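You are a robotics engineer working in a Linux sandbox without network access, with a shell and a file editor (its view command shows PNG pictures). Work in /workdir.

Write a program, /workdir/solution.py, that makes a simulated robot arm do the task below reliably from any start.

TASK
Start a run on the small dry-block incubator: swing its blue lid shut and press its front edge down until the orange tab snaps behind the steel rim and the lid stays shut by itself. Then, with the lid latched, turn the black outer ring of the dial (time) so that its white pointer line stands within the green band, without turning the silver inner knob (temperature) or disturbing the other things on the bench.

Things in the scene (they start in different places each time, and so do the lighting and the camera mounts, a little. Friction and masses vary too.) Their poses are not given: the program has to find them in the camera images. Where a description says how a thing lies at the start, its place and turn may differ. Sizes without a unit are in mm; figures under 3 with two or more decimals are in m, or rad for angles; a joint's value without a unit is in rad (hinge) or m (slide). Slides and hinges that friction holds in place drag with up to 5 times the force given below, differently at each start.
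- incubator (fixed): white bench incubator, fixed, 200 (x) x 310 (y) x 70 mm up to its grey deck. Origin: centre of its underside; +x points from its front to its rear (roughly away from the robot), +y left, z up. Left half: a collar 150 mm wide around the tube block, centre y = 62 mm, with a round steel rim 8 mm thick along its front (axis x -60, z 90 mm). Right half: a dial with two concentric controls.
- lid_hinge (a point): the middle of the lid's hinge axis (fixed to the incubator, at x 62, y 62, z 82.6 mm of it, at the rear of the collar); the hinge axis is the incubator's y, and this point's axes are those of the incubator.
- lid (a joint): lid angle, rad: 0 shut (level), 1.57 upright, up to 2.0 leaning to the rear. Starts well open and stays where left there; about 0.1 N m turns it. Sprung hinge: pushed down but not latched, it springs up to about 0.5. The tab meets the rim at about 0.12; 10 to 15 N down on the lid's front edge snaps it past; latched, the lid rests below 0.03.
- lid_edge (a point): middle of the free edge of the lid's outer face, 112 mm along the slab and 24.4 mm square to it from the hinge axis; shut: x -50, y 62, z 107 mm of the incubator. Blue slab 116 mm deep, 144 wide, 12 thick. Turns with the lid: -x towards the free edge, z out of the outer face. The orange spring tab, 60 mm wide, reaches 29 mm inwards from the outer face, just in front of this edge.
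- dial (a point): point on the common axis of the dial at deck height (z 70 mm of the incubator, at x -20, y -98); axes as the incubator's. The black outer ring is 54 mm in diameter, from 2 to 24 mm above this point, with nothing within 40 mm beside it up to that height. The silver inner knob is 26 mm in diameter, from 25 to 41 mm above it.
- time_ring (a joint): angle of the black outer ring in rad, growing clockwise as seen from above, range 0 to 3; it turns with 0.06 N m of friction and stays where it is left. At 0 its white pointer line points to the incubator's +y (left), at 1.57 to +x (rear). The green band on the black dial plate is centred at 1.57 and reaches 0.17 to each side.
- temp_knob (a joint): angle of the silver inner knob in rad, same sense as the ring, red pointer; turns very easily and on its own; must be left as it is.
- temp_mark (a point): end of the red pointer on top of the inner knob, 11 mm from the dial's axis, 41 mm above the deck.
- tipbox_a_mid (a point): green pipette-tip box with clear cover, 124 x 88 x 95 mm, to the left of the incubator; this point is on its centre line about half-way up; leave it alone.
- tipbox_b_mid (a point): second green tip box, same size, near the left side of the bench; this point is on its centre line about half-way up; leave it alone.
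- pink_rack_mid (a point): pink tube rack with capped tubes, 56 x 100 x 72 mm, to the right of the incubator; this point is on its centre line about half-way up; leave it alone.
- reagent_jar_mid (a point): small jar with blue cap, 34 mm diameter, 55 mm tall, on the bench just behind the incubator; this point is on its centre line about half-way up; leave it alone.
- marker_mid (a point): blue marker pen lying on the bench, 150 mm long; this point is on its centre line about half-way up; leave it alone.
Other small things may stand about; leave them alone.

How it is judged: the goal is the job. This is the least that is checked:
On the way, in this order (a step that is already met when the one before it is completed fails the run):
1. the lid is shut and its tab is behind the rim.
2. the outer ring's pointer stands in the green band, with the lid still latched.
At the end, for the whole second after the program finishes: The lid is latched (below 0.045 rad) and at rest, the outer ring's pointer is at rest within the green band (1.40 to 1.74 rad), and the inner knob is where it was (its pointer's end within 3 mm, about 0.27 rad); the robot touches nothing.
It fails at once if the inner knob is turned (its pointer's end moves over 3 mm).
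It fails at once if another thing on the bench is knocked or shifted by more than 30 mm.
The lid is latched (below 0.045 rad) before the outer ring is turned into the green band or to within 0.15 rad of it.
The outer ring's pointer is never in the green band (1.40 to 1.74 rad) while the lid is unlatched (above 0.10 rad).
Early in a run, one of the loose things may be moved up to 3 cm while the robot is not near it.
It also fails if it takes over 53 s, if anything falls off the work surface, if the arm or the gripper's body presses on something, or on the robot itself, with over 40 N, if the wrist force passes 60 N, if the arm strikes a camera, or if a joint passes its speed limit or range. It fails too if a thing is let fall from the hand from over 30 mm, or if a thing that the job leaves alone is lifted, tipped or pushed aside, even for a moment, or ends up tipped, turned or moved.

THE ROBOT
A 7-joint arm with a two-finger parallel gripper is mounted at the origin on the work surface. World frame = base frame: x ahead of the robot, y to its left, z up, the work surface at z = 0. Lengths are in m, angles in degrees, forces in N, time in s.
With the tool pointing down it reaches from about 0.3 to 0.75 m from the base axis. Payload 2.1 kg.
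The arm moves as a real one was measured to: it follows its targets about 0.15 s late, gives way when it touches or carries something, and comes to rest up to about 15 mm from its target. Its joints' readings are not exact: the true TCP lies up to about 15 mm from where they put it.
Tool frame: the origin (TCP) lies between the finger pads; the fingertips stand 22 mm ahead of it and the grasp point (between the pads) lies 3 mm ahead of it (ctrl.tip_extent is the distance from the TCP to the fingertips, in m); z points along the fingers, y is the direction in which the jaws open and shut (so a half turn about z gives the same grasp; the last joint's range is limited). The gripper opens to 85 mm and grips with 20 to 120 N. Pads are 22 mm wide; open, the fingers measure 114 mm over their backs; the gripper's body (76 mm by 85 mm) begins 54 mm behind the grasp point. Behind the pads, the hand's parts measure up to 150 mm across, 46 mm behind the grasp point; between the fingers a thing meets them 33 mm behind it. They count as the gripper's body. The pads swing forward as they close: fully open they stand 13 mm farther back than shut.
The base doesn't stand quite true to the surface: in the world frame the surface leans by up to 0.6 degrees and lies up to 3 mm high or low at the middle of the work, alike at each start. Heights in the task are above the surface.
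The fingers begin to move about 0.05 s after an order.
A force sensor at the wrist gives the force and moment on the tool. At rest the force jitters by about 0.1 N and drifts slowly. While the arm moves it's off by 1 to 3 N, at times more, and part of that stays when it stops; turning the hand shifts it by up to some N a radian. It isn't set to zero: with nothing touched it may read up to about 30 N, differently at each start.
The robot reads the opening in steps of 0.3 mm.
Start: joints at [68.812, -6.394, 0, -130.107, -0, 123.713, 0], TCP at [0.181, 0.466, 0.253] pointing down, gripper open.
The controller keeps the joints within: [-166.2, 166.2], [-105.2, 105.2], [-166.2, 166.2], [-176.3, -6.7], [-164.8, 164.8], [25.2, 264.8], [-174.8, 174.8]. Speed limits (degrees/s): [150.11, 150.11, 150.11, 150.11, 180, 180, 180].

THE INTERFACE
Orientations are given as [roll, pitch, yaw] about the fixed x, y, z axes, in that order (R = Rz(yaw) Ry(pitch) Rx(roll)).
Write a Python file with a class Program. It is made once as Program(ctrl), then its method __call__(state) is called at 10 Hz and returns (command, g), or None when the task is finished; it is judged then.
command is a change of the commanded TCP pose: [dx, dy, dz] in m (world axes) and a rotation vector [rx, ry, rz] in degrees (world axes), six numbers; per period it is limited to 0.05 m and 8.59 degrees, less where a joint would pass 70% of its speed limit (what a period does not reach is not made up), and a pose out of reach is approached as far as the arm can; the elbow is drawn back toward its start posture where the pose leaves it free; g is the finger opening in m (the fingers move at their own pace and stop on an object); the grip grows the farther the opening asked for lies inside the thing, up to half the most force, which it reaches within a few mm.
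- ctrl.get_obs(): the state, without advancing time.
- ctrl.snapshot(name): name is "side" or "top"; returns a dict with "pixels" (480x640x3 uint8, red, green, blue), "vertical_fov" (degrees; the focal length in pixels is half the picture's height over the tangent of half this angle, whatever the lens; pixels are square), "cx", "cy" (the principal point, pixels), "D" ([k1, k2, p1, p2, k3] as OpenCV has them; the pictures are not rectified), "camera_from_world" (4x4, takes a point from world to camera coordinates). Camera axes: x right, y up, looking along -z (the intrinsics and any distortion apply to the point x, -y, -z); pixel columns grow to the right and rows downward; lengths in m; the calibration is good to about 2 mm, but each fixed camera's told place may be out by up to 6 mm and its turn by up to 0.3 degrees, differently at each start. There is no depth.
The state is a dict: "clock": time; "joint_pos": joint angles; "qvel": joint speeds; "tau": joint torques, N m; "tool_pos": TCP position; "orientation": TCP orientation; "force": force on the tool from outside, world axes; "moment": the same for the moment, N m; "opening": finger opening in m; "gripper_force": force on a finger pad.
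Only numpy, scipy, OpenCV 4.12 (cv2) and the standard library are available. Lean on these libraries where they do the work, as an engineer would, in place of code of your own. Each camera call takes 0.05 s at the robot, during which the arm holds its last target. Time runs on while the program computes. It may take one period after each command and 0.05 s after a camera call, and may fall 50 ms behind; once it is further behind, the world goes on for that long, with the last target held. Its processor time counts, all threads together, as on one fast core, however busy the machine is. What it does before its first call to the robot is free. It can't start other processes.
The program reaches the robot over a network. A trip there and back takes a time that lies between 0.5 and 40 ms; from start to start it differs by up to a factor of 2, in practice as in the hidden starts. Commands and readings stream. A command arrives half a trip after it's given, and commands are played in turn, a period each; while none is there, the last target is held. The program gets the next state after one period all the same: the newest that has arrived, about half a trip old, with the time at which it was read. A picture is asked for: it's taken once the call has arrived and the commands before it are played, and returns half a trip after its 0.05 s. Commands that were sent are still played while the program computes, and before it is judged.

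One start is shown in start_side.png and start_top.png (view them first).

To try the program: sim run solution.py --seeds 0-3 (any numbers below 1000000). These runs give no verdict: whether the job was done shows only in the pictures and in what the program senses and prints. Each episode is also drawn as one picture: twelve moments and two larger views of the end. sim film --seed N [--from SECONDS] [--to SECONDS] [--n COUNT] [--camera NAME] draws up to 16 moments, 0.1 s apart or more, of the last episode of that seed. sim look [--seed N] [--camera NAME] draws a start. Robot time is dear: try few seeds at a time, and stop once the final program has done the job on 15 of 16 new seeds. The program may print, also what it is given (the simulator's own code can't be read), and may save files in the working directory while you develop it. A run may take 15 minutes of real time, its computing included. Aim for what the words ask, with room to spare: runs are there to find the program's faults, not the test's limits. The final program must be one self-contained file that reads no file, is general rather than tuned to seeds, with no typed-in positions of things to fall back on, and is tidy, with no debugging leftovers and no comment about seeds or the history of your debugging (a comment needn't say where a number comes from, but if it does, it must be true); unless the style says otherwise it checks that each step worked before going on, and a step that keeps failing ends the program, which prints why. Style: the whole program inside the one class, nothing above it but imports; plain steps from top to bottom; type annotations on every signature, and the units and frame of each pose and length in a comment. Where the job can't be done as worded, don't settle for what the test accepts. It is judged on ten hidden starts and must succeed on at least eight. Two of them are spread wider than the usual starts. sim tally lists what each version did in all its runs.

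View /workdir/start_side.png

View /workdir/start_top.png

```bash
cd /workdir; ls -la; sim --help; sim run --help; sim look --help; sim film --help; nproc; python3 -V
```

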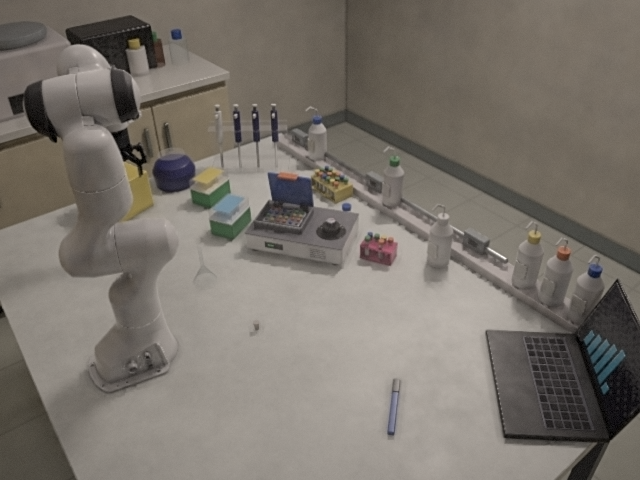

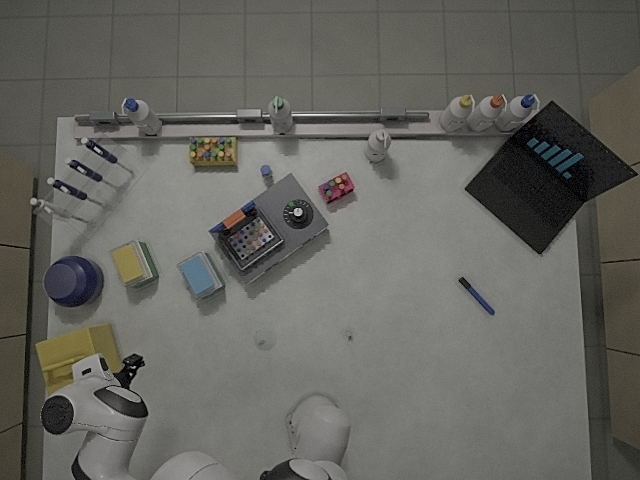

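```text
total 808
drwxr-xr-x  3 agent agent   4096 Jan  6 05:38 .
drwxr-xr-x 23 root  root    4096 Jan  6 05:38 ..
drwxr-xr-x  2 agent agent   4096 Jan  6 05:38 pics
-rw-r--r--  1 agent agent 382848 Jan  1  1970 start_side.png
-rw-r--r--  1 agent agent 429335 Jan  1  1970 start_top.png
usage: sim [-h] {run,look,film,tally} ...

positional arguments:
  {run,look,film,tally}

options:
  -h, --help            show this help message and exit
usage: sim run [-h] [--seeds SEEDS] [--film] program

positional arguments:
  program

options:
  -h, --help     show this help message and exit
  --seeds SEEDS
  --film
usage: sim look [-h] [--seed SEED] [--camera CAMERA]

options:
  -h, --help       show this help message and exit
  --seed SEED
  --camera CAMERA
usage: sim film [-h] [--seed SEED] [--from START] [--to STOP] [--n N]
                [--camera CAMERA]

options:
  -h, --help       show this help message and exit
  --seed SEED
  --from START
  --to STOP
  --n N
  --camera CAMERA
4
Python 3.13.15
```

```bash
cd /workdir; ls pics; sim look --seed 1; sim look --seed 2 --camera top; ls pics; sim tally; python3 -c "
import cv2
for n,b in (('top',(190,150,370,300)),('side',(220,150,400,290))):
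    im=cv2.imread(f'start_{n}.png'); cv2.imwrite(f'/tmp/c_{n}.png',cv2.resize(im[b[1]:b[3],b[0]:b[2]],None,fx=6,fy=6,interpolation=cv2.INTER_CUBIC))
"; pip list 2>/dev/null
```

View /tmp/c_top.png

View /tmp/c_side.png

```text
picture: /workdir/pics/look_1.png
picture: /workdir/pics/look_2.png
look_1.png
look_2.png
no runs yet
```

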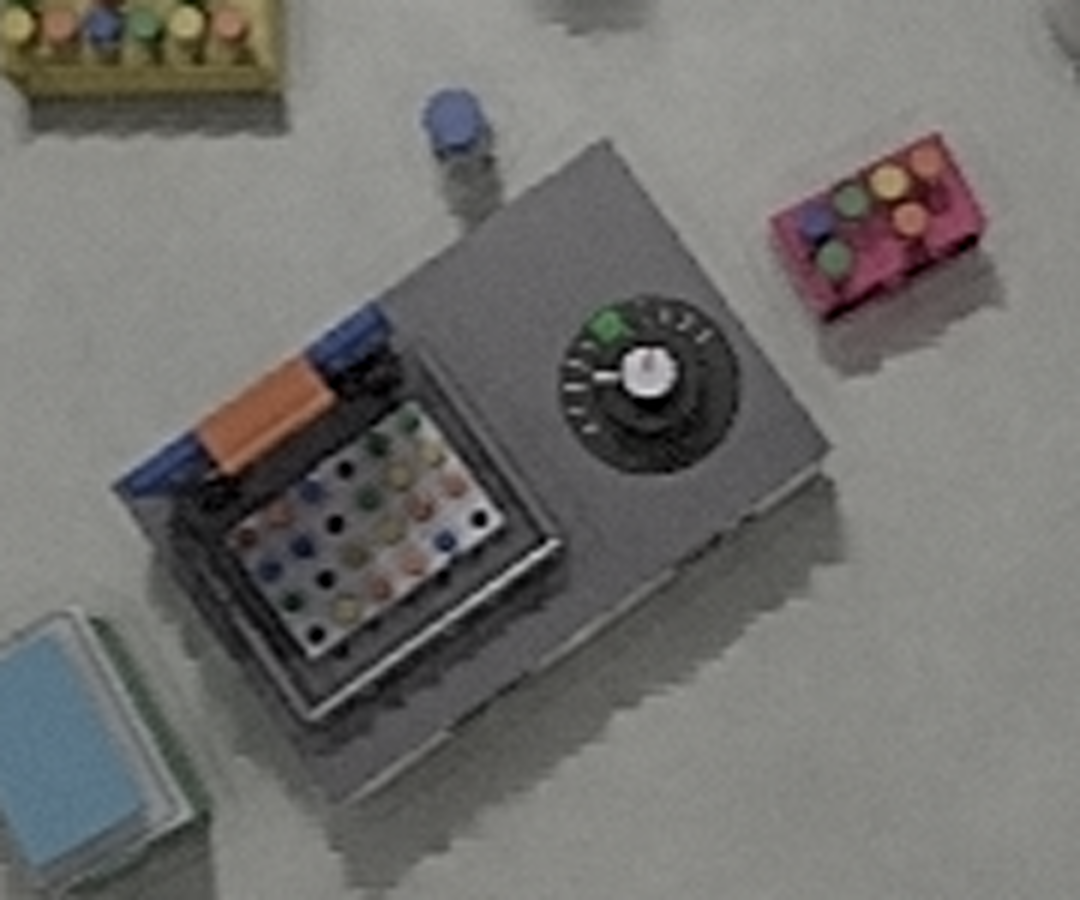

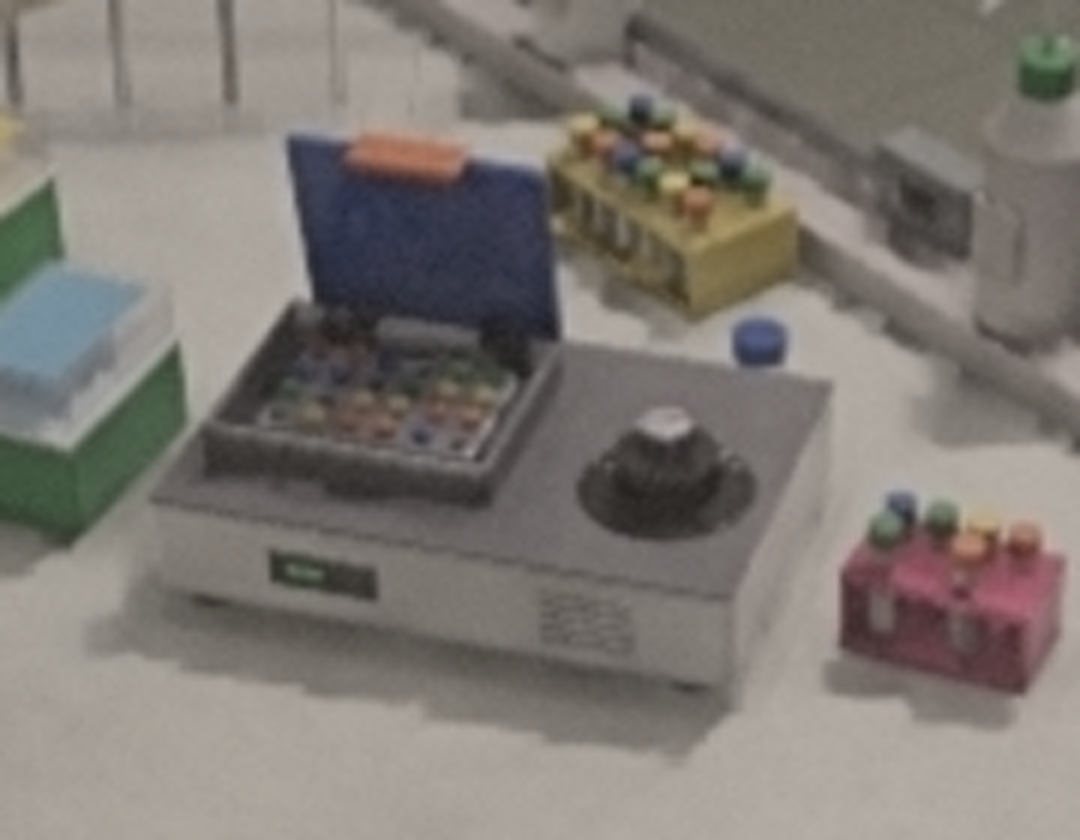

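View /workdir/pics/look_1.png

```bash
cd /workdir; mkdir -p data; cat > grab.py <<'E'
import numpy as np, pickle, time, os
class Program:
    def __init__(s, ctrl):
        s.c=ctrl
    def __call__(s, st):
        d={'st':st}
        for n in ('top','side'):
            d[n]=[s.c.snapshot(n) for _ in range(3)]
        k=len(os.listdir('data'))
        name='data/g_%s.pkl'%abs(hash(d['top'][0]['camera_from_world'].tobytes()) if 0 else int(time.time()*1000)%10**8)
        pickle.dump(d,open(name,'wb'))
        print(name, st, s.c.tip_extent, [a for a in dir(s.c) if not a.startswith('_')])
        for n in ('top','side'): print({k:v for k,v in d[n][0].items() if k!='pixels'})
        return None
E
time sim run grab.py --seeds 0-1; ls data pics
```

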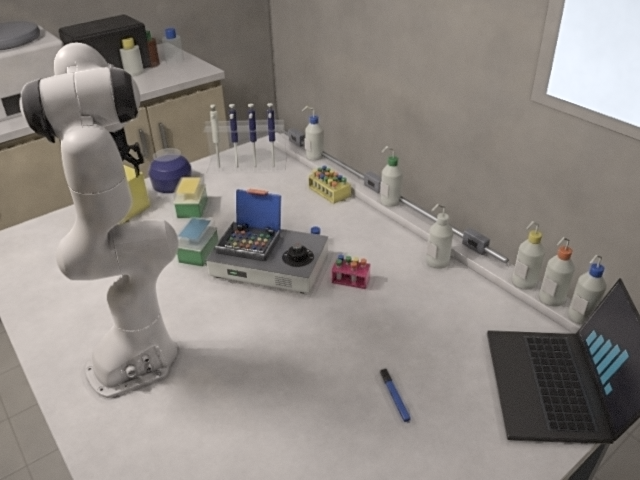

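```text
seed 0: ran (1.62 s)
  peaks (forces smoothed over 0.04 s; joint_speed as a share of its limit): {'wrist_N': 0.05, 'joint_speed': 0.0}
  printed:
    data/g_13976107.pkl {'clock': 0.0, 'joint_pos': array([ 6.88120783e+01, -6.09067474e+00,  2.79170558e-04, -1.30068856e+02,
           -8.16319070e-06,  1.23721403e+02,  2.62163413e-04]), 'qvel': array([-0.05599117, -0.0003852 , -0.05429345, -0.01510116,  0.0401366 ,
            0.05006841,  0.03290104]), 'tau': array([  0.07701299, -28.10300186,   0.04413471,  23.51699756,
             0.66046011,   2.55466641,  -0.04370539]), 'tool_pos': array([0.18067083, 0.46609513, 0.25098223]), 'orientation': array([179.99996243,   0.25677852,  68.81209809]), 'force': array([ 2.56910254,  4.83607064, -8.0939277 ]), 'moment': array([ 0.11514196, -0.15740162, -0.05939789]), 'gripper_force': 0.0, 'opening': 0.085428} 0.022 ['PlanningError', 'get_obs', 'snapshot', 'tip_extent']
    {'vertical_fov': 57.75070364057145, 'cx': 317.85872348525, 'cy': 245.54124103308462, 'D': array([-0.02320651,  0.        ,  0.        ,  0.        ,  0.        ]), 'camera_from_world': array([[-0.00734665, -0.99997126,  0.00187213, -0.02721035],
           [ 0.99294288, -0.00707338,  0.11838241, -0.55904308],
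           [-0.11836577,  0.00272863,  0.99296631, -1.29155124],
           [ 0.        ,  0.        ,  0.        ,  1.        ]])}
    {'vertical_fov': 45.81065100173919, 'cx': 321.32368201703264, 'cy': 233.75679044626122, 'D': array([-0.07953699,  0.        ,  0.        ,  0.        ,  0.        ]), 'camera_from_world': array([[ 0.79966265, -0.60034763,  0.01106171, -0.45714065],
           [ 0.33914686,  0.46679247,  0.81675223, -0.27905477],
           [-0.49549879, -0.64937471,  0.57688252, -1.41211764],
           [ 0.        ,  0.        ,  0.        ,  1.        ]])}
seed 1: ran (1.62 s)
  peaks (forces smoothed over 0.04 s; joint_speed as a share of its limit): {'wrist_N': 0.05, 'joint_speed': 0.0}
  printed:
    data/g_13975417.pkl {'clock': 0.0, 'joint_pos': array([ 6.88122532e+01, -6.09051438e+00,  3.51424778e-05, -1.30069031e+02,
            4.12671009e-05,  1.23721866e+02, -8.37014787e-05]), 'qvel': array([-0.04811732,  0.01961156,  0.04843622,  0.03148015,  0.04689556,
            0.00919698,  0.04832734]), 'tau': array([  0.08412629, -28.05007221,   0.06957993,  23.58000439,
             0.70760918,   2.5749951 ,  -0.04453412]), 'tool_pos': array([0.18067144, 0.46609557, 0.25098016]), 'orientation': array([-179.99996913,    0.25665022,   68.81234897]), 'force': array([ 0.69206155, -4.68290967, -2.08908598]), 'moment': array([-0.04917134,  0.00952481, -0.0544849 ]), 'gripper_force': 0.0, 'opening': 0.085428} 0.022 ['PlanningError', 'get_obs', 'snapshot', 'tip_extent']
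    {'vertical_fov': 57.75070364057145, 'cx': 317.85872348525, 'cy': 245.54124103308462, 'D': array([-0.02320651,  0.        ,  0.        ,  0.        ,  0.        ]), 'camera_from_world': array([[-2.00345878e-02, -9.99793503e-01, -3.40096068e-03,
            -4.69966517e-03],
           [ 9.91708300e-01, -2.03042253e-02,  1.26895178e-01,
            -5.55377592e-01],
           [-1.26938028e-01, -8.30468354e-04,  9.91910302e-01,
            -1.30980756e+00],
           [ 0.00000000e+00,  0.00000000e+00,  0.00000000e+00,
             1.00000000e+00]])}
    {'vertical_fov': 45.81065100173919, 'cx': 321.32368201703264, 'cy': 233.75679044626122, 'D': array([-0.07953699,  0.        ,  0.        ,  0.        ,  0.        ]), 'camera_from_world': array([[ 0.78632311, -0.61755449, -0.01795576, -0.43869085],
           [ 0.3725758 ,  0.4508108 ,  0.81114542, -0.30009858],
           [-0.49283185, -0.64451227,  0.58456881, -1.41380783],
           [ 0.        ,  0.        ,  0.        ,  1.        ]])}
2 run
data:
g_13975417.pkl
g_13976107.pkl

pics:
look_1.png
look_2.png

real	0m5.844s
user	0m0.032s
sys	0m0.016s
```

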